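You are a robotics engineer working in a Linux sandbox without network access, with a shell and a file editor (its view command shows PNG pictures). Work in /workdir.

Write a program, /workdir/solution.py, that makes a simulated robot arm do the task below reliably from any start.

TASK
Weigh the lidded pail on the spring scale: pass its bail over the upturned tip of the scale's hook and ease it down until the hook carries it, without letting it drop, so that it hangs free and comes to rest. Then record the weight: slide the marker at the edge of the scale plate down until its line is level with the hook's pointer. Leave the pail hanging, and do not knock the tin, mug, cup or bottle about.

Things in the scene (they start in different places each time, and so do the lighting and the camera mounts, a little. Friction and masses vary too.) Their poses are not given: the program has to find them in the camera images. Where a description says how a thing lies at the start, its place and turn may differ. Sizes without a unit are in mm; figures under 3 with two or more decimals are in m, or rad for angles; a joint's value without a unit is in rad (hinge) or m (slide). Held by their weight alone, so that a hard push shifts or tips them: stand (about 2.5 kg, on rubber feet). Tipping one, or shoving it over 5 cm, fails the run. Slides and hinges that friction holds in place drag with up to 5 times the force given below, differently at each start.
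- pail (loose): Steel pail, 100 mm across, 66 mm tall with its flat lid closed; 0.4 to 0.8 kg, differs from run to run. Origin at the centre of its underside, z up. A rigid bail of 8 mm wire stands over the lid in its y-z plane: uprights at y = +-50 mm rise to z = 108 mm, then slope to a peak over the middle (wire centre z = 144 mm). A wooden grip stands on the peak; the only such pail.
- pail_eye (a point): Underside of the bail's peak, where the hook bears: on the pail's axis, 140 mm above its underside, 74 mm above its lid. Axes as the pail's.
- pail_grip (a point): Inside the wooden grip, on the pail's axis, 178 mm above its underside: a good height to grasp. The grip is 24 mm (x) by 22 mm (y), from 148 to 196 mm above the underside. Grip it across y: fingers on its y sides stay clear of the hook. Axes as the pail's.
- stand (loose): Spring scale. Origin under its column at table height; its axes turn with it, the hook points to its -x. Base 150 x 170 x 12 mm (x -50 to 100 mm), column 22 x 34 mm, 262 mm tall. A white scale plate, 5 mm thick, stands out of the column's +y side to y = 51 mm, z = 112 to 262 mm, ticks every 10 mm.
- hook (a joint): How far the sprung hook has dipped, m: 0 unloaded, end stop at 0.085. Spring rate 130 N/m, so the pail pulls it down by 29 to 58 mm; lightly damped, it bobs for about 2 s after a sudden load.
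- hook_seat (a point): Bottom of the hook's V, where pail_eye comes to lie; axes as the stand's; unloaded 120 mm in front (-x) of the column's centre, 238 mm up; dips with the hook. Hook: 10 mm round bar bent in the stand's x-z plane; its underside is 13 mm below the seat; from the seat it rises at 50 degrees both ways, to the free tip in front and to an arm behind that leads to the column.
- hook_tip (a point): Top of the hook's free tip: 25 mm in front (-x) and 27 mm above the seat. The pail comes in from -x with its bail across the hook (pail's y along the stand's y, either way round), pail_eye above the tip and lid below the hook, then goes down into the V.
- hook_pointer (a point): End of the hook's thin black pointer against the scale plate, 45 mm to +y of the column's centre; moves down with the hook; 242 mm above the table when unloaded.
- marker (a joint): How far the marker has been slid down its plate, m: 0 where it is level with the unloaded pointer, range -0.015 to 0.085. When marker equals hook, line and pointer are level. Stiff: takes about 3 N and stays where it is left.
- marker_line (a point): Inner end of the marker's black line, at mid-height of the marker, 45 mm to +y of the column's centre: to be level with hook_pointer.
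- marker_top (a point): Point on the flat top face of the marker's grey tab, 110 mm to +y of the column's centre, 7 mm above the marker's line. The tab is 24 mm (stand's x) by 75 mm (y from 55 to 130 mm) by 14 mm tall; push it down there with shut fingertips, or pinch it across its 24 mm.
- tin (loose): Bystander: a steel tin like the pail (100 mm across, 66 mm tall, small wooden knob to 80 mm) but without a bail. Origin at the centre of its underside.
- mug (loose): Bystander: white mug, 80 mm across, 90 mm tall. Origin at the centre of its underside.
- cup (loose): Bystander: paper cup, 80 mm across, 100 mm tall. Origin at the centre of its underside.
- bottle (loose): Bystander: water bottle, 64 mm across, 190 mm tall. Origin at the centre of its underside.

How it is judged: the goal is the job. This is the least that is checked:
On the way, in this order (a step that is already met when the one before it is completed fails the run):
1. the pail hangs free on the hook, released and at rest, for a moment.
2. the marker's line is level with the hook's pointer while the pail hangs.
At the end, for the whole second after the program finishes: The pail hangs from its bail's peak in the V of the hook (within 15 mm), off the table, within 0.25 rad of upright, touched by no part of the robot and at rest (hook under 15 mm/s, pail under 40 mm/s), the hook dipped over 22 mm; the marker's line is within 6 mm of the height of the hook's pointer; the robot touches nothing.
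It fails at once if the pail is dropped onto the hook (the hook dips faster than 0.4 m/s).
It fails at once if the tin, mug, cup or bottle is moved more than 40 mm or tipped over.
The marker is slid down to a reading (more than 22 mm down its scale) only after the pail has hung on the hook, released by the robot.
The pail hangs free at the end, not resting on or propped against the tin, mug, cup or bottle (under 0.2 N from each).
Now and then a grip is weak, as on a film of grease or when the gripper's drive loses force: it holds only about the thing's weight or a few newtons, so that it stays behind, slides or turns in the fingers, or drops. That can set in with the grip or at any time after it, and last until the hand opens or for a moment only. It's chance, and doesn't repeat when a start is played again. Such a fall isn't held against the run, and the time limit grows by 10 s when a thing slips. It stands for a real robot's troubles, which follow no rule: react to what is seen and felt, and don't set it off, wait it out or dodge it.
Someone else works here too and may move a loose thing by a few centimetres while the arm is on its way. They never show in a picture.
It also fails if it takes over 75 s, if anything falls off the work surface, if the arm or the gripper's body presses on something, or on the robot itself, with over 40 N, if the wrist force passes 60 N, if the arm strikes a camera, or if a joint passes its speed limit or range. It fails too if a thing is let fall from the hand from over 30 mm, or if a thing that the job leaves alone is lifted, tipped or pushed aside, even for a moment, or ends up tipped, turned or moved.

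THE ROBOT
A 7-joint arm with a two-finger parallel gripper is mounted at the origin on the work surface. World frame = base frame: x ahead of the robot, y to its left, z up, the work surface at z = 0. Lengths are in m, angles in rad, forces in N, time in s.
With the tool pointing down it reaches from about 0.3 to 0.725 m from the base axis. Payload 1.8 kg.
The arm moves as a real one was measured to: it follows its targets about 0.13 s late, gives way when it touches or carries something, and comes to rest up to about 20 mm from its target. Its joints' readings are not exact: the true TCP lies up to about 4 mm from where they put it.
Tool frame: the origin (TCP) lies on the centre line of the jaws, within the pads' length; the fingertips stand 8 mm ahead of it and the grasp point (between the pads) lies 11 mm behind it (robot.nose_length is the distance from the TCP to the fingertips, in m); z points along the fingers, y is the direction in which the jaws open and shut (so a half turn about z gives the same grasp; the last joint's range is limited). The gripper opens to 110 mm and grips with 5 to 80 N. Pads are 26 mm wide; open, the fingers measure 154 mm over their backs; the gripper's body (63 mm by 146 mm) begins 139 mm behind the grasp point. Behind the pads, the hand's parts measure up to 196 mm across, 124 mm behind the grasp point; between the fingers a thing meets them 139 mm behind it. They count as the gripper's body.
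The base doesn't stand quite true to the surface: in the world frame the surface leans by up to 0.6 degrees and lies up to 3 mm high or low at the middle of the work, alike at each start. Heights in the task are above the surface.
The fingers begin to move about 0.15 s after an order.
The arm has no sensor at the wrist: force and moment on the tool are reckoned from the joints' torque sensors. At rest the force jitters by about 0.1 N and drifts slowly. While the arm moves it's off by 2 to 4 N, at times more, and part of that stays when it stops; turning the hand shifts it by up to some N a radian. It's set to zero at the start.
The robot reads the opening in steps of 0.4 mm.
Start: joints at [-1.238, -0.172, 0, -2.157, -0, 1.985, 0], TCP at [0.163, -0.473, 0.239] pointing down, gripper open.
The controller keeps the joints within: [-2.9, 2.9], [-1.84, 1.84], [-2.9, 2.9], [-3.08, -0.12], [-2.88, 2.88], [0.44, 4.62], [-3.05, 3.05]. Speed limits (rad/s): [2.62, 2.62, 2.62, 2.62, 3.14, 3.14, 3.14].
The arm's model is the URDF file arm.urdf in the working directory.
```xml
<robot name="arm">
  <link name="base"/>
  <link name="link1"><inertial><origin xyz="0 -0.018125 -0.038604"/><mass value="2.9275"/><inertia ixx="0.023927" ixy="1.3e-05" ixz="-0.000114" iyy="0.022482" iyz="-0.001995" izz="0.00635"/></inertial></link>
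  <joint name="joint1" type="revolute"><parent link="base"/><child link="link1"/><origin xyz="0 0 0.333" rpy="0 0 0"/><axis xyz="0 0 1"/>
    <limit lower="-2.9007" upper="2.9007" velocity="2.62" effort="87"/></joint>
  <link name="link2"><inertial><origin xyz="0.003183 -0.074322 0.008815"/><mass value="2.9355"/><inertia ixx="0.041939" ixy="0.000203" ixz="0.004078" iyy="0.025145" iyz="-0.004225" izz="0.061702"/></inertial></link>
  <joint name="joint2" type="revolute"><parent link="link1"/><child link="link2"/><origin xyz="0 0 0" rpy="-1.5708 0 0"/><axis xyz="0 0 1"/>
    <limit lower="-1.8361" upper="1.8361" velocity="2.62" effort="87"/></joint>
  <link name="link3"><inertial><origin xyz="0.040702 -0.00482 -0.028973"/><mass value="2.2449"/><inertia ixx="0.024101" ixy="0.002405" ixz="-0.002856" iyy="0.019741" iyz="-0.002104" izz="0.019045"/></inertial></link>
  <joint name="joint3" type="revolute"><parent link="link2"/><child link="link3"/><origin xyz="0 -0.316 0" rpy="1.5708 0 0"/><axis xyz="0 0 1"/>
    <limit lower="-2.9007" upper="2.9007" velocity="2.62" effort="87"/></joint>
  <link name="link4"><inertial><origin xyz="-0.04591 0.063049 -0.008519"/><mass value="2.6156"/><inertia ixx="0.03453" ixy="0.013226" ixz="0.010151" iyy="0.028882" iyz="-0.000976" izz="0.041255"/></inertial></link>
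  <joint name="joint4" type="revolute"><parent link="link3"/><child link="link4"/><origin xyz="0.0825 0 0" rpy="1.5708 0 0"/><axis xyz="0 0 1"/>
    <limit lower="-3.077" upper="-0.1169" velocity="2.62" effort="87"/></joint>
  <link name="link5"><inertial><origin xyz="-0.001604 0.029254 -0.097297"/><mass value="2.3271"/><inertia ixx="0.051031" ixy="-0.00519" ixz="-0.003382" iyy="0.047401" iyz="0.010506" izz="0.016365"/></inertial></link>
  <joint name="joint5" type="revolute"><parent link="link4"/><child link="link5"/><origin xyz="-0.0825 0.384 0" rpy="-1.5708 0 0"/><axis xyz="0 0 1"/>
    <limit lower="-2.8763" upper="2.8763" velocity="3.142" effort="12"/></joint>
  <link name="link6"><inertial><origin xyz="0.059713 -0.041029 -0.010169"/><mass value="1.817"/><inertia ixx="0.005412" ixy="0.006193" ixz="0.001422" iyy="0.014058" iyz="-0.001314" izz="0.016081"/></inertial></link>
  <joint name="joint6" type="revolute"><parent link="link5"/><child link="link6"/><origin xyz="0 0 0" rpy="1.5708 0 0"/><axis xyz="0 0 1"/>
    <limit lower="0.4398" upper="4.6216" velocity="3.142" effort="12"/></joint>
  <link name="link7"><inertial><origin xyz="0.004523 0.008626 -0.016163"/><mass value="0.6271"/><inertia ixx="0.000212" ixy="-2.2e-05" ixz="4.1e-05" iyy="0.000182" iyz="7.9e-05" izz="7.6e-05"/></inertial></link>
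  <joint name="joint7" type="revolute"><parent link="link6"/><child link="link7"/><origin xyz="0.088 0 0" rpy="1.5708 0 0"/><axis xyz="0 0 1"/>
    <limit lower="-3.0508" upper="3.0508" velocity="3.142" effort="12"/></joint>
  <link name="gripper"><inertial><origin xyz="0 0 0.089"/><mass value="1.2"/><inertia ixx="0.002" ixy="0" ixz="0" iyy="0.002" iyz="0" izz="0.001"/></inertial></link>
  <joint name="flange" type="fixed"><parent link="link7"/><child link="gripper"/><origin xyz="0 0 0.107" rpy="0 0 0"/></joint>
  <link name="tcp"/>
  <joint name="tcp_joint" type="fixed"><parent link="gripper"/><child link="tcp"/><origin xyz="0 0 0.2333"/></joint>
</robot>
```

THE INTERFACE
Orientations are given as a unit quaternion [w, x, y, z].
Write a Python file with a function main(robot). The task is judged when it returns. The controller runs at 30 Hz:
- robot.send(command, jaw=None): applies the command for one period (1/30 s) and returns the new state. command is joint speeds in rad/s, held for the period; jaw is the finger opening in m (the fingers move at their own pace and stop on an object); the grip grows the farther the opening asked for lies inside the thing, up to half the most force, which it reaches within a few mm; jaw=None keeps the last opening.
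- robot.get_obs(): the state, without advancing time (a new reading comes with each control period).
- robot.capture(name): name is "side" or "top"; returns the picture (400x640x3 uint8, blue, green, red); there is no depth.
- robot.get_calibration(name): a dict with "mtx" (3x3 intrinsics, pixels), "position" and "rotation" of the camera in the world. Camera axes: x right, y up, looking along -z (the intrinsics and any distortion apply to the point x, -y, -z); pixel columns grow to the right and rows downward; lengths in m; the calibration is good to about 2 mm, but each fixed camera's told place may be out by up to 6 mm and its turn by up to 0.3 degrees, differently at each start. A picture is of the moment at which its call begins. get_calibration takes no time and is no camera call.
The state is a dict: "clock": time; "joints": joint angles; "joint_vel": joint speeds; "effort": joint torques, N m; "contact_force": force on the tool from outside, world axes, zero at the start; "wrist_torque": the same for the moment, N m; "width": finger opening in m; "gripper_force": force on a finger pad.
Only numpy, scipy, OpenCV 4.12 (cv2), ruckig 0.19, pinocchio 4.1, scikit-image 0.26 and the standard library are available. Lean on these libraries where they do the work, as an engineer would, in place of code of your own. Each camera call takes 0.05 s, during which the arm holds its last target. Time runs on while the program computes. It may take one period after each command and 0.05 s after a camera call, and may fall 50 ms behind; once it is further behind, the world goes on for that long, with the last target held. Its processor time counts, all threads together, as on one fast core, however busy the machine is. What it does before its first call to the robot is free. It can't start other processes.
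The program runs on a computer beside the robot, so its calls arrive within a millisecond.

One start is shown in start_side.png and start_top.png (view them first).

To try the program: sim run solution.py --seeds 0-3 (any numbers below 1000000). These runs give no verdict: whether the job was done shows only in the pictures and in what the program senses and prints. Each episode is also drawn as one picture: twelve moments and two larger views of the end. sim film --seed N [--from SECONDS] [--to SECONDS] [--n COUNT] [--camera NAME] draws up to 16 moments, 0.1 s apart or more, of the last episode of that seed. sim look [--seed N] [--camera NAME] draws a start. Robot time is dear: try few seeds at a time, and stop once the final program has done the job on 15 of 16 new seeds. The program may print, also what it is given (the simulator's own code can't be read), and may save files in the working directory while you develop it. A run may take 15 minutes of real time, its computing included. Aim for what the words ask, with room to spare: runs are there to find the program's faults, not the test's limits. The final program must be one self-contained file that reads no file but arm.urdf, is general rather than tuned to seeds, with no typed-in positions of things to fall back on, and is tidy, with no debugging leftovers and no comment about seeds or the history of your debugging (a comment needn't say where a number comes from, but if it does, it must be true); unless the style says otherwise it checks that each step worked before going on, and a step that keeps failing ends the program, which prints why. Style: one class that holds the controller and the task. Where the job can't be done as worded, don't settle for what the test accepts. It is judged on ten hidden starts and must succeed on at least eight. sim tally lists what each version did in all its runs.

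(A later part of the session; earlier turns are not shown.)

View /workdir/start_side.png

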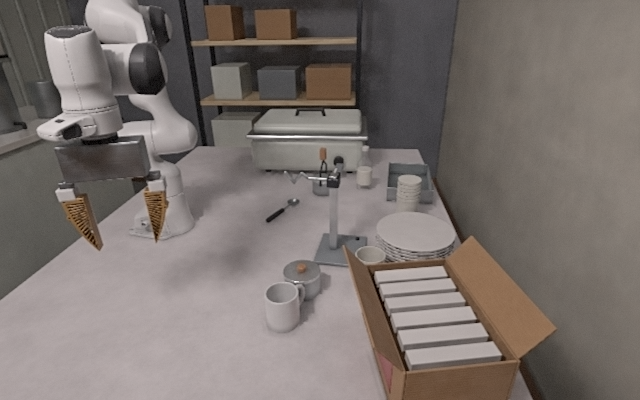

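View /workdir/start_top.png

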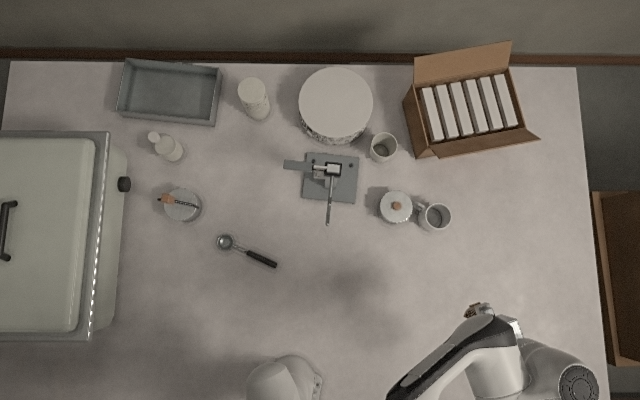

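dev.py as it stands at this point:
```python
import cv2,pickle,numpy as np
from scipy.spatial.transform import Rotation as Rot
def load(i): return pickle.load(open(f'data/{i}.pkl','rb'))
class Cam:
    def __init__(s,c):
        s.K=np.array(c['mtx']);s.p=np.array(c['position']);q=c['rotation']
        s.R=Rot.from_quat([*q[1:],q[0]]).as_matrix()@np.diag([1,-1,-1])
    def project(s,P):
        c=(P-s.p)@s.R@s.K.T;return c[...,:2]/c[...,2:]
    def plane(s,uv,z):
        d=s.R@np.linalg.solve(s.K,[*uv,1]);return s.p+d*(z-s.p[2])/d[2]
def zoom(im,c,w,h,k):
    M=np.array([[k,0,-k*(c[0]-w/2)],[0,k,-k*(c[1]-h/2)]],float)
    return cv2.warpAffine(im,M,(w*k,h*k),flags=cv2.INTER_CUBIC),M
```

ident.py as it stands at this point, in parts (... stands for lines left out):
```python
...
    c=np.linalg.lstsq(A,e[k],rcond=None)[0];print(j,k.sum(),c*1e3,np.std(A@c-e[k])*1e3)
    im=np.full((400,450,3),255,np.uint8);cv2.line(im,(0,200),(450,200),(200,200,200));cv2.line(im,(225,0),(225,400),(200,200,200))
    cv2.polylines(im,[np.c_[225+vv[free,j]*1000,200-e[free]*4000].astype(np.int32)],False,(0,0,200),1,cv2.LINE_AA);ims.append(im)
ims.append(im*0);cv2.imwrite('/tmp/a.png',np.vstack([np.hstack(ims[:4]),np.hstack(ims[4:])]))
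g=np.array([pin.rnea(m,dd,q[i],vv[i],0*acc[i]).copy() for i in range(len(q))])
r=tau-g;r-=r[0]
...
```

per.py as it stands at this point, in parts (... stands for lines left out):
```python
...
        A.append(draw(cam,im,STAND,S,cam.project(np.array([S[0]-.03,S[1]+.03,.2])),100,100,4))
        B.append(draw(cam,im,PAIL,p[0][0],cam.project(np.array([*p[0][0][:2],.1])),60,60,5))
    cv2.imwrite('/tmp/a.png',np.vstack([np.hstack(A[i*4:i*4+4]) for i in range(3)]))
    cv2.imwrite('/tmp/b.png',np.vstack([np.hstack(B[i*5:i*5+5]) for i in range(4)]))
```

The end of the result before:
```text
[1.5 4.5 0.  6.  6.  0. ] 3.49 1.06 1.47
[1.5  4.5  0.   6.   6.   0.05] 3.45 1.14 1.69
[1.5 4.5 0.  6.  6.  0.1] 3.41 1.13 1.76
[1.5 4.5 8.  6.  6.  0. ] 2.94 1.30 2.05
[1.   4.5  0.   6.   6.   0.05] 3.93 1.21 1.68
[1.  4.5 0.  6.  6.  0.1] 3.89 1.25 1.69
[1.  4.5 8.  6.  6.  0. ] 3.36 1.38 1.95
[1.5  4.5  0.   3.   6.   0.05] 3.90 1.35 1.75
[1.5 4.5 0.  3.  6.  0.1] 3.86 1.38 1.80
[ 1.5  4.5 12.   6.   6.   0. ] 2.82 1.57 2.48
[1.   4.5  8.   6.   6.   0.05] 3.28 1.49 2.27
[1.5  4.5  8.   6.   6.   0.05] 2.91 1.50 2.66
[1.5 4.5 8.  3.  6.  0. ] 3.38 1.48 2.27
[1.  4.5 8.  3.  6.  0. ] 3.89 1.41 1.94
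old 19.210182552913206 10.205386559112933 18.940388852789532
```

```bash
cd /workdir; cat > solution.py <<'E'
"""Hang the pail on the spring scale, then slide the marker down to the reading.

The scale and the pail are found by fitting edge models to the top picture.  The side
picture tells whether either has been moved, how the pail sits in the hand and how far
the hook has dipped.  The marker is set by touch, measured from the top of the column.

A pose is (x, y, z, yaw) in the world; the hand always points down.  Units are m, rad, N
and s, except that the edge models are drawn in mm.
"""
import itertools
from collections import deque

import cv2
import numpy as np
import pinocchio as pin
import ruckig
from scipy.spatial.transform import Rotation

DT = 1 / 30

# The scale in its own frame, unloaded.
SEAT_X, SEAT_Z = -0.120, 0.238
TIP_X, TIP_Z = -0.145, 0.265
HOOK_UNDERSIDE_Z = 0.225
COLUMN_TOP_Z = 0.262
TAB_Y, TAB_TOP_Z = 0.110, 0.249
SPRING_RATE = 130.0
DIP_RANGE = (0.029, 0.058)

# The pail in its own frame.
EYE_Z, LID_Z, GRIP_MIDDLE_Z = 0.140, 0.066, 0.172
GRIP_WIDTH = 0.022
HOLD_Z = 0.167                  # TCP height that puts the grasp point on pail_grip

# With its underside this high, the pail has the hook midway between lid and eye.
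PASS_Z = (TIP_Z + HOOK_UNDERSIDE_Z - EYE_Z - LID_Z) / 2
CRUISE_Z = PASS_Z + HOLD_Z      # TCP height at which the fingers clear everything
LANE_X = -0.200                 # the pail travels this far in front of the column
LOOK_RADIUS = 0.31              # the hand waits this far from the base for a clear view
JAW_OPEN = 0.064
FIRM_GRIP = 30.0                # pad force; a sound grip gives 40 N
TOUCH = 0.3                     # pad force that counts as contact

# Outer joint loop, around the arm's own lagging and sticky controller.
LAG_STEPS = 6
GAIN_P, GAIN_I = 1.0, 3.5
FRICTION_LEAD, FRICTION_NUDGE = 0.008, 0.005
MOVING_JOINTS = [0, 1, 3, 4, 5, 6]      # joint 3 stays put, which keeps the elbow up


# ---------------------------------------------------------------- edge models
# A model has one row per edge sample: point (3), tangent (3), radius, polarity.  The edge
# is seen `radius` to the right of the tangent; polarity is +1 if it is brighter on the
# right, -1 if darker, and 0 if it may be either.

def line(start, end, count, polarity=0, radius=0):
    points = np.linspace(start, end, 2 * count + 1)[1::2] / 1000
    tangent = np.subtract(end, start) / np.linalg.norm(np.subtract(end, start))
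    return np.hstack([points, np.tile([*tangent, radius / 1000, polarity], (count, 1))])


def outline(corners, counts, polarity=0):
    """Closed polygon, given anticlockwise as the camera sees it."""
    ends = corners[1:] + corners[:1]
    return np.vstack([line(a, b, n, polarity) for a, b, n in zip(corners, ends, counts)])


def rectangle(xs, ys, z, counts, polarity=0):
    corners = [(xs[0], ys[0], z), (xs[1], ys[0], z), (xs[1], ys[1], z), (xs[0], ys[1], z)]
    return outline(corners, counts * 2, polarity)


def circle(radius, z, count):
    angles = np.linspace(0, 2 * np.pi, count, endpoint=False)
    return outline([(radius * np.cos(a), radius * np.sin(a), z) for a in angles], [1] * count)


def rod(path, radius, counts, polarity=0):
    """Both flanks of a round bar."""
    return np.vstack([line(*ends, n, polarity, radius)
                      for a, b, n in zip(path, path[1:], counts) for ends in ((a, b), (b, a))])


def lowered(model, dip):
    return model - np.array([0, 0, dip, 0, 0, 0, 0, 0])


BASE = rectangle((-50, 100), (-85, 85), 12, (12, 12))
HEAD = np.vstack([rectangle((-12, 12), (55, 130), 249, (4, 10), +1),       # marker's tab
                  rectangle((-11, 11), (-17, 17), 262, (4, 5), -1)])       # column's top
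COLUMN = outline([(-11, -17, 12), (11, -17, 12), (11, -17, 160), (-11, -17, 160)], (0, 10, 0, 10))
HOOK = rod([(-17, 0, 242), (-77, 0, 242), (-95, 0, 260), (-120, 0, 230), (-145, 0, 260)],
           5, (8, 3, 4, 4))
SLEEVE_TOP = rectangle((-17, 17), (-23, 23), 257, (5, 6), +1)              # dark, carries the hook
SLEEVE_SIDE = outline([(-17, -23, 227), (17, -23, 227), (17, -23, 257), (-17, -23, 257)],
                      (10, 6, 0, 6), +1)
SLEEVE_HEM = line((-8, -23, 227), (8, -23, 227), 8, +1)                    # seen against the column
SLIDER_SIDE = np.vstack([SLEEVE_SIDE, SLEEVE_HEM, HOOK])
SCALE_SIDE = np.vstack([BASE, COLUMN, SLIDER_SIDE])

BAIL = np.vstack([rod([(0, 50 * s, 68), (0, 50 * s, 108), (0, 12 * s, 135)], 4, (4, 7), +1)
                  for s in (-1, 1)])
PAIL_TOP = np.vstack([BAIL, circle(50, 66, 32), rectangle((-12, 12), (-11, 11), 196, (3, 3))])
PAIL_SIDE = np.vstack([BAIL, circle(50, 66, 32), circle(50, 0, 32),
                       rod([(0, 0, 0), (0, 0, 66)], 50, (8,))])


# ---------------------------------------------------------------- geometry and pictures

def place(points, poses):
    """World coordinates (poses x points x 3) of points given in each pose's frame."""
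    x, y, z, yaw = np.atleast_2d(poses).T[..., None]
    px, py, pz = np.atleast_2d(points).T
    c, s = np.cos(yaw), np.sin(yaw)
    return np.stack([x + c * px - s * py, y + s * px + c * py, z + pz], axis=-1)


def offset(pose, x, y, z):
    """The pose shifted along its own axes."""
    return np.append(place((x, y, z), pose)[0, 0], pose[3])


def relative(pose, other):
    """Position of `other` in the frame of `pose`."""
    return place(other[:3] - pose[:3], (0, 0, 0, -pose[3]))[0, 0]


def grid(*axes):
    return np.array(list(itertools.product(*axes)), float)


def climb(score, starts, step):
    """Maximise `score` from the best of `starts` by a shrinking pattern search."""
    best = starts[score(starts).argmax()]
    moves = grid(*[(0, -size, size) if size else (0,) for size in step])
    for _ in range(5):
        for _ in range(8):
            scores = score(best + moves)
            best = best + moves[scores.argmax()]
            if scores.argmax() == 0:
                break
        moves /= 2
    return best, scores.max()


def camera_from(calibration):
    """Centre of a camera, and the matrix from world rays to homogeneous pixels."""
    turn = Rotation.from_quat(np.roll(calibration["rotation"], -1)).as_matrix()
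    return np.array(calibration["position"]), calibration["mtx"] @ np.diag([1, -1, -1]) @ turn.T


def project(camera, points):
    """Pixels of the points, and pixels per metre there."""
    centre, matrix = camera
    pixels = (points - centre) @ matrix.T
    focal = np.linalg.norm(np.cross(matrix[0], matrix[2]))
    return pixels[..., :2] / pixels[..., 2:], focal / pixels[..., 2:]


def unproject(camera, pixels, z):
    centre, matrix = camera
    rays = np.c_[pixels, np.ones(len(pixels))] @ np.linalg.inv(matrix).T
    return centre + rays * (z - centre[2]) / rays[:, 2:]


def shade(picture, blur=0.7):
    """Log brightness, in which contrast does not depend on the lighting."""
    return np.log(cv2.GaussianBlur(cv2.cvtColor(picture, cv2.COLOR_BGR2GRAY), (0, 0), blur) + 15)


def edge_score(camera, shades, model, poses, shifts=(0, 0)):
    """How well the model's edges show (0 to 1) at each pose or each pixel shift."""
    pixels, density = project(camera, place(model[:, :3], poses))
    along = project(camera, place(model[:, :3] + 0.001 * model[:, 3:6], poses))[0] - pixels
    right = along[..., ::-1] * (-1, 1) / (np.linalg.norm(along, axis=-1, keepdims=True) + 1e-9)
    edges = pixels + right * model[:, 6:7] * density + np.reshape(shifts, (-1, 1, 2))
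    inner, outer = (cv2.remap(shades, (edges + side * right).astype(np.float32), None,
                              cv2.INTER_LINEAR, borderMode=cv2.BORDER_REPLICATE) for side in (-1, 1))
    contrast = np.where(model[:, 7] == 0, np.abs(outer - inner), (outer - inner) * model[:, 7])
    return (contrast / (np.abs(contrast) + 0.2)).mean(axis=1)


def spots(camera, response, z, count):
    """Places within reach, at height z, of the strongest peaks of a filtered picture."""
    rows, columns = np.nonzero(response == cv2.dilate(response, np.ones((9, 9))))
    order = np.argsort(-response[rows, columns])
    points = unproject(camera, np.c_[columns, rows][order], z)
    radius = np.hypot(points[:, 0], points[:, 1])
    return points[(radius > 0.25) & (radius < 0.8) & (points[:, 0] > 0.15)][:count, :2]


def find_scale(camera, picture):
    """Pose and score of the scale, sought around whatever looks like its dark sleeve."""
    shades, soft = shade(picture), shade(picture, 1.2)
    dark = cv2.GaussianBlur(cv2.morphologyEx(shades, cv2.MORPH_BLACKHAT, np.ones((7, 7))), (0, 0), 5)
    model = np.vstack([BASE, HEAD])
    around = np.linspace(-0.018, 0.018, 7)
    fits = []
    for x, y in spots(camera, dark, COLUMN_TOP_Z, 10):
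        poses = grid(x + around, y + around, [0], np.arctan2(y, x) + np.arange(-0.98, 1, 0.07))
        starts = poses[np.argsort(edge_score(camera, soft, model[::2], poses))[-20:]]
        fits.append(climb(lambda p: edge_score(camera, shades, model, p), starts, (0.003, 0.003, 0, 0.03)))
    return max(fits, key=lambda fit: fit[1])


def find_pail(camera, picture, z):
    """Pose and score of the pail with its underside at z, sought around wood-coloured spots."""
    blue, green, red = cv2.split(picture)
    wood = (2 * red - green - blue) / (red + green + blue + 100)
    blobs = cv2.GaussianBlur(wood, (0, 0), 2.5) - cv2.GaussianBlur(wood, (0, 0), 7)
    shades = shade(picture)
    around = (-0.005, 0, 0.005)
    fits = [climb(lambda p: edge_score(camera, shades, PAIL_TOP, p),
                  grid(np.add(x, around), np.add(y, around), [z], np.arange(0, np.pi, 0.07)),
                  (0.002, 0.002, 0, 0.03))
            for x, y in spots(camera, blobs, z + GRIP_MIDDLE_Z, 8)]
    return max(fits, key=lambda fit: fit[1])


def find_shift(camera, picture, model, pose, reach):
    """Pixel shift, up to about `reach`, at which the model shows best, and its score."""
    shades = shade(picture)
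    steps = np.arange(-reach, reach + 1)
    return climb(lambda s: edge_score(camera, shades, model, pose, s), grid(steps, steps), (0.5, 0.5))


def find_dip(camera, picture, scale, shift):
    """How far below its drawn height the hook's sleeve shows in the side picture."""
    shades = shade(picture)

    def best(model, dips):
        poses = scale - np.outer(dips, (0, 0, 1, 0))
        return dips[edge_score(camera, shades, model, poses, shift).argmax()]

    rough = best(SLIDER_SIDE, np.arange(-0.005, 0.085, 0.001))
    return best(SLEEVE_HEM, rough + np.arange(-0.005, 0.005, 0.0001))


class PailWeigher:
    """Controller and task.  A step that fails raises RuntimeError with the reason."""

    def __init__(self, robot):
        self.model = pin.buildModelFromUrdf("arm.urdf")
        self.data = self.model.createData()
        self.tcp_frame = self.model.getFrameId("tcp")

        self.robot = robot
        self.top = camera_from(robot.get_calibration("top"))
        self.side = camera_from(robot.get_calibration("side"))
        self.state = robot.get_obs()

        self.joint_goals = deque([np.array(self.state["joints"])] * (LAG_STEPS + 1), LAG_STEPS + 1)
        self.joint_target = self.joint_goals[-1].copy()     # the sum of the speeds sent
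        self.integral = np.zeros(7)
        self.goal = self.hand()
        self.jaw = JAW_OPEN
        self.lifts = deque(maxlen=120)      # recent vertical forces on the tool

        self.scale = self.pail = None       # poses
        self.dip = 0.0
        self.side_shift = None              # where the side picture has the scale, less where it should be
        self.dip_zero = 0.0
        self.pail_shift = None              # the same for the pail at rest
        self.unladen_lift = 0.0
        self.way_back = []                  # hand poses passed since the pail was picked up

    # ------------------------------------------------------------ controller

    def placement(self, joints):
        pin.framesForwardKinematics(self.model, self.data, np.asarray(joints))
        return self.data.oMf[self.tcp_frame]

    def jacobian(self, joints):
        return pin.computeFrameJacobian(self.model, self.data, joints, self.tcp_frame,
                                        pin.LOCAL_WORLD_ALIGNED)[:, MOVING_JOINTS]

    def hand(self):
        """The measured pose of the TCP."""
        tcp = self.placement(self.state["joints"])
        return np.append(tcp.translation, np.arctan2(tcp.rotation[1, 0], tcp.rotation[0, 0]))

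    def solve(self, pose, iterations=2):
        """Joints for a hand pose, starting from the latest ones."""
        joints = self.joint_goals[-1].copy()
        turn = pin.rpy.rpyToMatrix(np.pi, 0, pose[3])
        for _ in range(iterations):
            tcp = self.placement(joints)
            error = np.append(pose[:3] - tcp.translation, pin.log3(turn @ tcp.rotation.T))
            jacobian = self.jacobian(joints)
            change = np.linalg.solve(jacobian.T @ jacobian + 1e-4 * np.eye(6), jacobian.T @ error)
            joints[MOVING_JOINTS] += change / max(1, np.abs(change).max() / 0.4)
        return np.clip(joints, self.model.lowerPositionLimit + 0.05, self.model.upperPositionLimit - 0.05)

    def step(self, slack=0.0):
        """One period towards self.goal; sideways errors within `slack` are not fought."""
        joints = self.solve(self.goal)
        speed = (joints - self.joint_goals[-1]) / DT
        self.joint_goals.append(joints)
        error = self.joint_goals[0] - self.state["joints"]
        if slack:
            jacobian = self.jacobian(joints)
            excused = np.clip(jacobian[:2] @ error[MOVING_JOINTS], -slack, slack)
            error[MOVING_JOINTS] -= np.linalg.solve(jacobian, np.append(excused, np.zeros(4)))
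        self.integral = np.clip(self.integral + GAIN_I * DT * error, -0.15, 0.15)
        target = (joints + GAIN_P * error + self.integral
                  + FRICTION_LEAD * np.tanh(speed / 0.01) + FRICTION_NUDGE * np.tanh(error / 0.002))
        limit = 0.7 * self.model.velocityLimit
        command = np.clip((target - self.joint_target) / DT, -limit, limit)
        self.joint_target += command * DT
        self.state = self.robot.send(command, jaw=self.jaw)
        self.lifts.append(self.state["contact_force"][2])

    def move(self, goal, speed, stop=None, slack=0.0, swing=False):
        """Go straight to `goal`, or swing there round the base.  False if `stop` cut it short."""
        def chart(pose):
            return [np.hypot(*pose[:2]), np.arctan2(pose[1], pose[0]), *pose[2:]] if swing else list(pose)

        rates = np.array([speed, speed / 0.45 if swing else speed, speed, 1.0])
        pushes = np.array([0.8, 1.8 if swing else 0.8, 0.8, 2.5])
        request = ruckig.InputParameter(4)
        request.current_position, request.target_position = chart(self.goal), chart(goal)
        request.max_velocity, request.max_acceleration, request.max_jerk = rates, pushes, 4 * pushes
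        request.synchronization = ruckig.Synchronization.Phase
        path = ruckig.Trajectory(4)
        ruckig.Ruckig(4).calculate(request, path)
        for time in np.arange(DT, path.duration + DT, DT):
            a, b, z, yaw = path.at_time(min(time, path.duration))[0]
            self.goal = np.array([a * np.cos(b), a * np.sin(b), z, yaw] if swing else [a, b, z, yaw])
            self.step(slack)
            if stop and stop():
                return False
        return True

    def wait(self, seconds, slack=0.0):
        for _ in range(round(seconds / DT)):
            self.step(slack)

    def settle(self, stop=None):
        """Wait until the hand is still at its goal.  False if `stop` cut it short."""
        for count in range(45):
            self.step()
            if stop and stop():
                return False
            if (count >= LAG_STEPS and np.linalg.norm((self.hand() - self.goal)[:3]) < 0.0015
                    and np.abs(self.state["joint_vel"]).max() < 0.02):
                break
        return True

    def at_height(self, z):
        return np.array([self.goal[0], self.goal[1], z, self.goal[3]])

    def rise(self):
        self.move(self.at_height(CRUISE_Z), 0.25)

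    def touching(self):
        return self.state["gripper_force"] > TOUCH

    def holding(self):
        return abs(self.state["width"] - GRIP_WIDTH) < 0.006 and self.touching()

    def grip_failing(self):
        return not self.holding() or self.state["gripper_force"] < FIRM_GRIP

    def pressing(self):
        return self.state["contact_force"][2] > self.unladen_lift + 5

    # ------------------------------------------------------------ looking

    def picture(self, name, frames=2):
        picture = np.mean([self.robot.capture(name) for _ in range(frames)], axis=0, dtype=np.float32)
        self.state = self.robot.get_obs()
        return picture

    def sight_clearance(self, pose, points):
        """Least distance between the arm's skeleton at `pose` and the top camera's rays to the points."""
        tcp = self.placement(self.solve(pose, 10)).translation.copy()
        knots = [self.data.oMi[joint].translation for joint in (2, 3, 4, 6, 7)] + [tcp]
        skeleton = np.vstack([np.linspace(a, b, 6) for a, b in zip(knots, knots[1:])]) - self.top[0]
        rays = points - self.top[0]
        rays /= np.linalg.norm(rays, axis=1, keepdims=True)
        return np.linalg.norm(np.cross(skeleton[:, None], rays), axis=-1).min()

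    def clear_view(self, *poses):
        """Swing the arm just far enough for the top camera to see the scale and the poses."""
        points = np.vstack([place([(0, 0, 0), (0, TAB_Y, TAB_TOP_Z), (TIP_X, 0, SEAT_Z)], self.scale)[0],
                            *[place([(0, 0, 0), (0, 0, EYE_Z)], pose)[0] for pose in poses]])
        options = [np.array([LOOK_RADIUS * np.cos(a), LOOK_RADIUS * np.sin(a), self.goal[2], self.goal[3]])
                   for a in np.arange(-1.3, 0.95, 0.2)]
        self.move(max(options, key=lambda pose: (min(self.sight_clearance(pose, points), 0.15),
                                                 -np.linalg.norm(pose - self.goal))), 0.4, swing=True)
        self.wait(0.2)

    def locate_scale(self, top, side):
        """Update the scale's pose and the hook's dip."""
        pose, score = find_scale(self.top, top)
        if score < 0.3:
            raise RuntimeError("the scale is not to be seen")
        if self.side_shift is not None:
            self.dip = find_dip(self.side, side, pose, self.side_shift) - self.dip_zero
        # The parts level with the hook place it best, whatever the lean of table and camera.
        shades, model = shade(top), np.vstack([HEAD, lowered(np.vstack([SLEEVE_TOP, HOOK]), self.dip)])
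        self.scale = climb(lambda p: edge_score(self.top, shades, model, p), pose[None], (0.001, 0.001, 0, 0.01))[0]
        if self.side_shift is None:
            self.side_shift = find_shift(self.side, side, SCALE_SIDE, self.scale, 7)[0]
            self.dip_zero = find_dip(self.side, side, self.scale, self.side_shift)

    def hook_loaded(self):
        return self.dip > 0.02

    def survey(self):
        """Find the scale, and the pail on the table or on the hook."""
        top, side = self.picture("top"), self.picture("side")
        self.locate_scale(top, side)
        self.pail, score = find_pail(self.top, top, SEAT_Z - self.dip - EYE_Z if self.hook_loaded() else 0)
        if score < 0.3:
            raise RuntimeError("no upright pail is to be seen")
        # Either way round will do: take the one nearer to the scale's turn.
        self.pail[3] -= np.pi * np.round((self.pail[3] - self.scale[3]) / np.pi)
        self.pail_shift = find_shift(self.side, side, PAIL_SIDE, self.pail, 7)[0]

    def has_moved(self, side, model, pose, shift):
        return np.linalg.norm(find_shift(self.side, side, model, pose, 20)[0] - shift) > 1.2

    def scale_moved(self, side):
        return self.has_moved(side, SCALE_SIDE, self.scale, self.side_shift)

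    def pail_in_hand(self, side):
        """Where the side picture puts the pail's underside, in the hand's frame."""
        hand, shades = self.hand(), shade(side)

        def score(places):
            poses = np.c_[place(places, hand)[0], np.full(len(places), hand[3])]
            return edge_score(self.side, shades, PAIL_SIDE, poses, self.side_shift)

        starts = grid(np.arange(-0.03, 0.031, 0.002), [0], np.arange(-0.045, 0.016, 0.002) - HOLD_Z)
        seen, quality = climb(score, starts, (0.001, 0, 0.001))
        if quality < 0.2:
            raise RuntimeError("the pail is not to be seen under the hand")
        return seen

    def read_hook(self):
        """The hook's dip, once it has stopped bobbing."""
        dips = deque(maxlen=5)
        for _ in range(40):
            dips.append(find_dip(self.side, self.picture("side", 1), self.scale, self.side_shift))
            if len(dips) == dips.maxlen and np.ptp(dips) < 0.0015:
                return np.mean(dips) - self.dip_zero
            self.wait(2 * DT)
        raise RuntimeError("the hook does not come to rest")

    def hangs_well(self):
        x, y, _ = relative(self.scale, self.pail)
        return self.hook_loaded() and np.hypot(x - SEAT_X, y) < 0.010

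    # ------------------------------------------------------------ hanging the pail

    def grasp(self):
        self.rise()
        self.move(offset(self.pail, 0, 0, CRUISE_Z - self.pail[2]), 0.45, swing=True)
        self.wait(0.2)
        for height, speed in ((HOLD_Z + 0.055, 0.15), (HOLD_Z, 0.08)):
            if not (self.move(offset(self.pail, 0, 0, height), speed, self.touching) and self.settle(self.touching)):
                raise RuntimeError("a finger met something on the way down to the pail")
            if self.has_moved(self.picture("side"), PAIL_SIDE, self.pail, self.pail_shift):
                raise RuntimeError("the pail has been moved")
        self.unladen_lift = np.mean(self.lifts)
        for _ in range(3):
            for self.jaw in np.append(np.linspace(0.045, 0.012, 15), 0):
                self.step(slack=0.003)
            self.wait(0.4, slack=0.003)
            if not self.grip_failing():
                return
            if not self.holding():
                raise RuntimeError("the fingers missed the pail's grip")
            print("the grip is weak: gripping again")
            self.jaw = 0.045
            self.wait(0.5)
        raise RuntimeError("the grip stays weak")

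    def carry(self, goal, speed):
        self.way_back.append(self.goal)
        if not self.move(goal, speed, self.grip_failing):
            raise RuntimeError("the grip failed while carrying the pail")

    def bring_to_hook(self):
        """Carry the pail to the lane in front of the hook; return its place in the hand and its weight."""
        x, y, _ = relative(self.scale, self.pail)
        if x > LANE_X and abs(y) < 0.07 and not self.hook_loaded():     # it stands under the hook
            self.carry(offset(self.scale, LANE_X - 0.015, y, HOLD_Z + 0.012), 0.08)
        self.carry(self.at_height(CRUISE_Z), 0.15)
        self.lifts.clear()
        for _ in range(3):
            if self.scale_moved(self.picture("side")):
                print("the scale has been moved: finding it again")
                self.way_back.append(self.goal)
                self.clear_view()
                self.locate_scale(self.picture("top"), self.picture("side"))
            x, y, _ = relative(self.scale, self.goal)
            if x > LANE_X + 0.005:
                self.carry(offset(self.scale, LANE_X, y, CRUISE_Z), 0.25)
            self.carry(offset(self.scale, LANE_X, 0, CRUISE_Z), 0.25)
            self.settle(self.grip_failing)
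            side = self.picture("side")
            if not self.scale_moved(side):
                return self.pail_in_hand(side), self.unladen_lift - np.mean(self.lifts)
        raise RuntimeError("the scale does not stay in its place")

    def pass_over_tip(self, in_hand):
        """Bring the eye over the V; return the pail's place in the hand."""
        if in_hand[2] < -HOLD_Z - 0.02 or abs(in_hand[0]) > 0.018:
            raise RuntimeError("the pail sits badly in the hand")
        self.move(offset(self.scale, LANE_X, 0, PASS_Z - in_hand[2]), 0.08, self.grip_failing)
        self.settle(self.grip_failing)
        checked = self.pail_in_hand(self.picture("side"))
        if self.grip_failing() or np.linalg.norm(checked - in_hand) > 0.004:
            raise RuntimeError("the pail is slipping")
        force = np.array(self.state["contact_force"])

        def snagged():
            return not self.holding() or np.linalg.norm((self.state["contact_force"] - force)[:2]) > 7

        self.way_back.append(self.goal)
        if not self.move(offset(self.scale, SEAT_X - checked[0], 0, PASS_Z - checked[2]), 0.08, snagged):
            raise RuntimeError("the pail slipped or snagged on its way over the tip")
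        self.way_back.clear()
        return checked

    def ease_down(self, in_hand, weight):
        """Lower the pail until the spring should carry it."""
        dip = np.clip(weight / SPRING_RATE, *DIP_RANGE)
        self.move(self.at_height(SEAT_Z - dip - EYE_Z - in_hand[2]), 0.04,
                  lambda: self.pressing() or not self.holding(), slack=0.002)
        self.wait(0.4, slack=0.002)

    def set_down(self):
        """Take the pail back to where it was picked up, if it is still in the hand."""
        while self.way_back and self.holding():
            goal = self.way_back.pop()
            self.move(goal, 0.25 if self.way_back else 0.08, lambda: self.pressing() or not self.holding())
        self.way_back.clear()
        self.wait(0.3, slack=0.003)

    def let_go(self):
        """Fade the grip out, so that the pail slides gently to where it is borne, and rise."""
        if self.holding():
            for self.jaw in np.linspace(GRIP_WIDTH - 0.006, GRIP_WIDTH + 0.002, 60):
                self.step(slack=0.003)
            for self.jaw in np.linspace(GRIP_WIDTH + 0.002, 0.045, 20):
                self.step(slack=0.003)
        self.jaw = JAW_OPEN
        self.wait(0.3)
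        self.rise()

    def hang_pail(self):
        for _ in range(5):
            try:
                self.grasp()
                in_hand, weight = self.bring_to_hook()
                self.ease_down(self.pass_over_tip(in_hand), weight)
            except RuntimeError as trouble:
                print(f"{trouble}: trying again")
                self.set_down()
            left_at = self.goal - (0, 0, HOLD_Z, 0)
            self.let_go()
            self.clear_view(left_at)
            self.survey()
            if self.hangs_well():
                return
        raise RuntimeError("the pail could not be hung in the hook's V")

    # ------------------------------------------------------------ setting the marker

    def feel_down(self, lowest, what):
        """Sink until the shut fingertips touch something; return the TCP's height there."""
        if self.move(self.at_height(lowest), 0.012, self.touching, slack=0.001):
            raise RuntimeError(f"the fingertips did not find {what}")
        return self.hand()[2]

    def push_down(self, z):
        """Press down until the TCP is at z, slowing on the way, then take the load off."""
        unladen = self.integral.copy()
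        while (remaining := self.hand()[2] - z) > 0:
            if self.state["gripper_force"] > 14 or self.goal[2] < z - 0.02:
                self.integral = unladen
                raise RuntimeError("the marker does not slide")
            self.goal[2] -= np.clip(1.5 * (remaining - 0.002), 0.004, 0.025) * DT
            self.step(slack=0.003)
        self.integral = unladen
        self.goal[2] = z
        self.joint_goals.extend([self.solve(self.goal)] * LAG_STEPS)

    def set_marker(self):
        nose = self.robot.nose_length
        self.dip = self.read_hook()
        self.jaw = 0.0
        self.move(offset(self.scale, 0, 0, CRUISE_Z), 0.4, swing=True)
        self.move(self.at_height(COLUMN_TOP_Z + nose + 0.016), 0.08, self.touching)
        self.settle(self.touching)
        column = self.feel_down(COLUMN_TOP_Z + nose - 0.015, "the top of the column")
        unloaded = column - (COLUMN_TOP_Z - TAB_TOP_Z)      # TCP height on the tab at zero
        level = unloaded - self.dip

        self.move(self.at_height(column + 0.02), 0.1)
        self.move(offset(self.scale, 0, TAB_Y, column + 0.02), 0.2)
        self.move(self.at_height(column + 0.008), 0.08, self.touching)
        self.settle(self.touching)
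        tab = self.feel_down(level - 0.01, "the marker's tab")
        give = 0.0          # how much farther than the marker the hand reads to move under load
        for _ in range(4):
            if tab - level < 0.001:
                break
            pressed = level - give
            self.push_down(pressed)
            self.move(self.at_height(pressed + 0.009), 0.05)
            self.wait(0.3)
            tab = self.feel_down(level - 0.01, "the marker's tab")
            give = max(tab - pressed, 0)
        self.rise()
        self.wait(0.3)
        self.dip = self.read_hook()
        if not self.hook_loaded() or abs(unloaded - tab - self.dip) > 0.004:
            raise RuntimeError(f"the marker stands at {1000 * (unloaded - tab):.0f} mm "
                               f"but the pointer at {1000 * self.dip:.0f} mm")

    def record_weight(self):
        for _ in range(2):
            try:
                return self.set_marker()
            except RuntimeError as trouble:
                print(trouble)
                self.rise()
                self.clear_view(self.pail)
                self.survey()
                if not self.hangs_well():
                    raise RuntimeError("the pail no longer hangs in the hook's V") from trouble
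        raise RuntimeError("the marker could not be set")

    def run(self):
        try:
            self.survey()
            self.hang_pail()
            self.record_weight()
        except RuntimeError as trouble:
            print(f"giving up: {trouble}")
        else:
            print(f"done: the marker reads {1000 * self.dip:.1f} mm, {SPRING_RATE * self.dip / 9.81:.2f} kg")


def main(robot):
    PailWeigher(robot).run()
E
cat > off.py <<'E'
import pickle,time,sys,glob
from solution import *
import dev
np.set_printoptions(precision=3,suppress=True,linewidth=200)
def draw(cam,im,model,pose,shift,c,w=100,h=100,k=4):
    z,M=dev.zoom(im.astype('uint8'),project(cam,np.array(c))[0],w,h,k)
    px,den=project(cam,place(model[:,:3],pose));al=project(cam,place(model[:,:3]+.001*model[:,3:6],pose))[0]-px
    r=al[...,::-1]*(-1,1)/np.linalg.norm(al,axis=-1,keepdims=True)
    for uv in (px+r*model[:,6:7]*den+shift)[0]: cv2.circle(z,tuple(np.round(M@[*uv,1]).astype(int).tolist()),1,(0,0,255),-1)
    return z
def sheet(A,n,fn):
    A=list(A)
    while len(A)%n:A.append(A[0]*0)
    cv2.imwrite(fn,np.vstack([np.hstack(A[i:i+n]) for i in range(0,len(A),n)]))
if __name__=='__main__':
  A=[];B=[]
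  for i in range(20):
    d=dev.load(i);T=camera_from(d['top_cal']);S=camera_from(d['side_cal']);top=np.mean(d['top'],0,dtype='f');side=np.mean(d['side'],0,dtype='f')
    t=time.time();s,ss=find_scale(T,top);t1=time.time();p,ps=find_pail(T,top,0)
    sh=shade(top);model=np.vstack([HEAD,SLEEVE_TOP,HOOK]);s2=climb(lambda p: edge_score(T, sh, model, p), s[None], (0.001, 0.001, 0, 0.01))[0]
    a,aq=find_shift(S,side,SCALE_SIDE,s2,7);a2,_=find_shift(S,side,SCALE_SIDE,s2,20);b,bq=find_shift(S,side,PAIL_SIDE,p,7);b2,_=find_shift(S,side,PAIL_SIDE,p,20)
    print(i,s,'%.2f'%ss,(s2-s)*1e3,p,'%.2f'%ps,'|',a,'%.2f'%aq,b,'%.2f'%bq,np.abs(a-a2).max(),np.abs(b-b2).max(),'%.1f'%(1e3*find_dip(S,side,s2,a)),'%.2f %.2f'%(t1-t,time.time()-t1))
    A.append(draw(S,side,SCALE_SIDE,s2,a,s2[:3]+[-.03,0,.13],90,110,4));B.append(draw(S,side,PAIL_SIDE,p,b,p[:3]+[0,0,.08],70,90,4))
  sheet(A[:15],5,'/tmp/a.png');sheet(B,7,'/tmp/b.png')
E
python3 off.py
```

View /tmp/a.png

View /tmp/b.png

```text
0 [0.61  0.041 0.    0.184] 0.42 [ 0.063  0.5    0.    -5.625] [0.579 0.248 0.    3.031] 0.53 | [-1.812 -0.688] 0.48 [-1.812 -0.375] 0.32 0.0 0.0 -1.2 0.65 0.45
1 [0.583 0.141 0.    0.233] 0.55 [  0.125  -0.875   0.    -14.375] [0.393 0.271 0.    0.173] 0.54 | [1.969 1.344] 0.53 [1.562 1.156] 0.41 0.0 0.0 -3.0 0.44 0.44
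2 [ 0.638 -0.026  0.    -0.189] 0.52 [ 0.125  1.063  0.    -9.375] [0.564 0.329 0.    2.74 ] 0.55 | [-0.531 -1.281] 0.45 [-1.656 -0.219] 0.35 0.0 0.0 -0.2 0.57 0.43
3 [ 0.594 -0.043  0.    -0.154] 0.51 [ 0.187  1.5    0.    -8.75 ] [ 0.569 -0.261  0.     0.73 ] 0.53 | [1. 1.] 0.49 [0.281 0.875] 0.53 0.0 0.0 -3.1 0.52 0.44
4 [0.604 0.025 0.    0.207] 0.48 [  0.125  -0.625   0.    -10.   ] [0.518 0.208 0.    2.853] 0.47 | [ 0.312 -0.625] 0.46 [-0.312 -1.031] 0.46 0.0 0.0 -2.6 0.55 0.49
5 [ 0.564 -0.052  0.     0.157] 0.53 [-0.375 -0.063  0.    -3.125] [ 0.476 -0.221  0.     0.613] 0.54 | [-0.406 -1.25 ] 0.51 [-0.5    0.125] 0.60 0.0 0.0 -3.2 0.52 0.41
6 [ 0.61  -0.039  0.    -0.137] 0.46 [-0.5   -0.938  0.    -1.25 ] [0.556 0.166 0.    2.98 ] 0.49 | [ 1.938 -1.094] 0.51 [ 1.75  -0.656] 0.47 0.0 0.0 -1.7 0.50 0.46
7 [ 0.653  0.134  0.    -0.126] 0.47 [ 1.563 -0.125  0.    -5.625] [0.45  0.146 0.    0.082] 0.57 | [-0.281 -1.469] 0.44 [-0.875 -1.   ] 0.52 0.0 0.0 -0.6 0.51 0.43
8 [0.629 0.107 0.    0.127] 0.54 [-0.437 -0.75   0.     2.5  ] [ 0.478 -0.38   0.     2.719] 0.54 | [-0.312  0.688] 0.44 [0.031 1.594] 0.42 0.0 0.0 -3.7 0.49 0.44
9 [0.58  0.084 0.    0.153] 0.52 [  0.25    1.375   0.    -11.25 ] [ 0.581 -0.308  0.     0.297] 0.45 | [-3.5   -0.688] 0.44 [-3.469  3.031] 0.39 0.0 0.0 -2.2 0.48 0.42
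10 [ 0.584 -0.049  0.    -0.187] 0.48 [-0.937 -0.625  0.    -2.5  ] [0.423 0.224 0.    0.176] 0.51 | [ 0.625 -2.5  ] 0.37 [-0.781 -2.5  ] 0.36 0.0 0.0 -2.3 0.60 0.55
11 [ 0.548  0.093  0.    -0.235] 0.55 [ -0.188   0.25    0.    -11.25 ] [ 0.394 -0.338  0.     2.645] 0.52 | [ 2.219 -1.188] 0.40 [ 2.438 -0.219] 0.46 0.0 0.0 -4.3 0.50 0.51
12 [ 0.544  0.115  0.    -0.158] 0.48 [  0.375   2.125   0.    -11.875] [0.562 0.368 0.    2.469] 0.52 | [-2.062 -0.656] 0.42 [-3.562  0.625] 0.21 0.0 22.40625 -3.8 0.50 0.40
13 [ 0.671  0.054  0.    -0.071] 0.51 [-0.75  0.    0.   -2.5 ] [0.395 0.281 0.    2.704] 0.65 | [-1.781 -0.75 ] 0.46 [-2.219 -0.688] 0.41 0.0 0.0 -3.1 0.50 0.43
14 [0.578 0.065 0.    0.158] 0.52 [ 0.687 -0.75   0.    15.   ] [ 0.557 -0.147  0.     0.694] 0.54 | [-0.469  1.438] 0.48 [-0.906  2.25 ] 0.51 0.0 0.0 -2.0 0.51 0.43
15 [ 0.653  0.039  0.    -0.221] 0.48 [ 0.688 -0.188  0.    -8.125] [ 0.431 -0.33   0.     2.632] 0.57 | [ 1.125 -0.094] 0.45 [-0.156  1.062] 0.57 0.0 0.0 -0.2 0.53 0.46
16 [0.591 0.02  0.    0.116] 0.47 [ -0.25    0.063   0.    -16.25 ] [0.446 0.177 0.    2.887] 0.44 | [ 0.906 -0.469] 0.51 [-0.125 -0.125] 0.52 0.0 0.0 -3.6 0.56 0.44
17 [ 0.576 -0.076  0.    -0.058] 0.48 [ 0.375  0.438  0.    -8.125] [ 0.571 -0.258  0.     0.133] 0.43 | [1.5   0.594] 0.46 [1.094 2.344] 0.58 0.0 0.0 -2.7 0.61 0.44
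18 [ 0.6    0.056  0.    -0.222] 0.53 [-0.313 -0.625  0.    -1.25 ] [ 0.619 -0.288  0.     0.386] 0.51 | [ 0.469 -2.344] 0.51 [ 0.156 -1.   ] 0.31 0.0 0.0 -0.8 0.55 0.47
19 [ 0.648  0.096  0.    -0.222] 0.49 [0.875 1.125 0.    3.125] [ 0.38  -0.327  0.     0.023] 0.63 | [-0.375  0.25 ] 0.45 [-2.094  2.281] 0.48 0.0 0.0 -4.0 0.54 0.34
```

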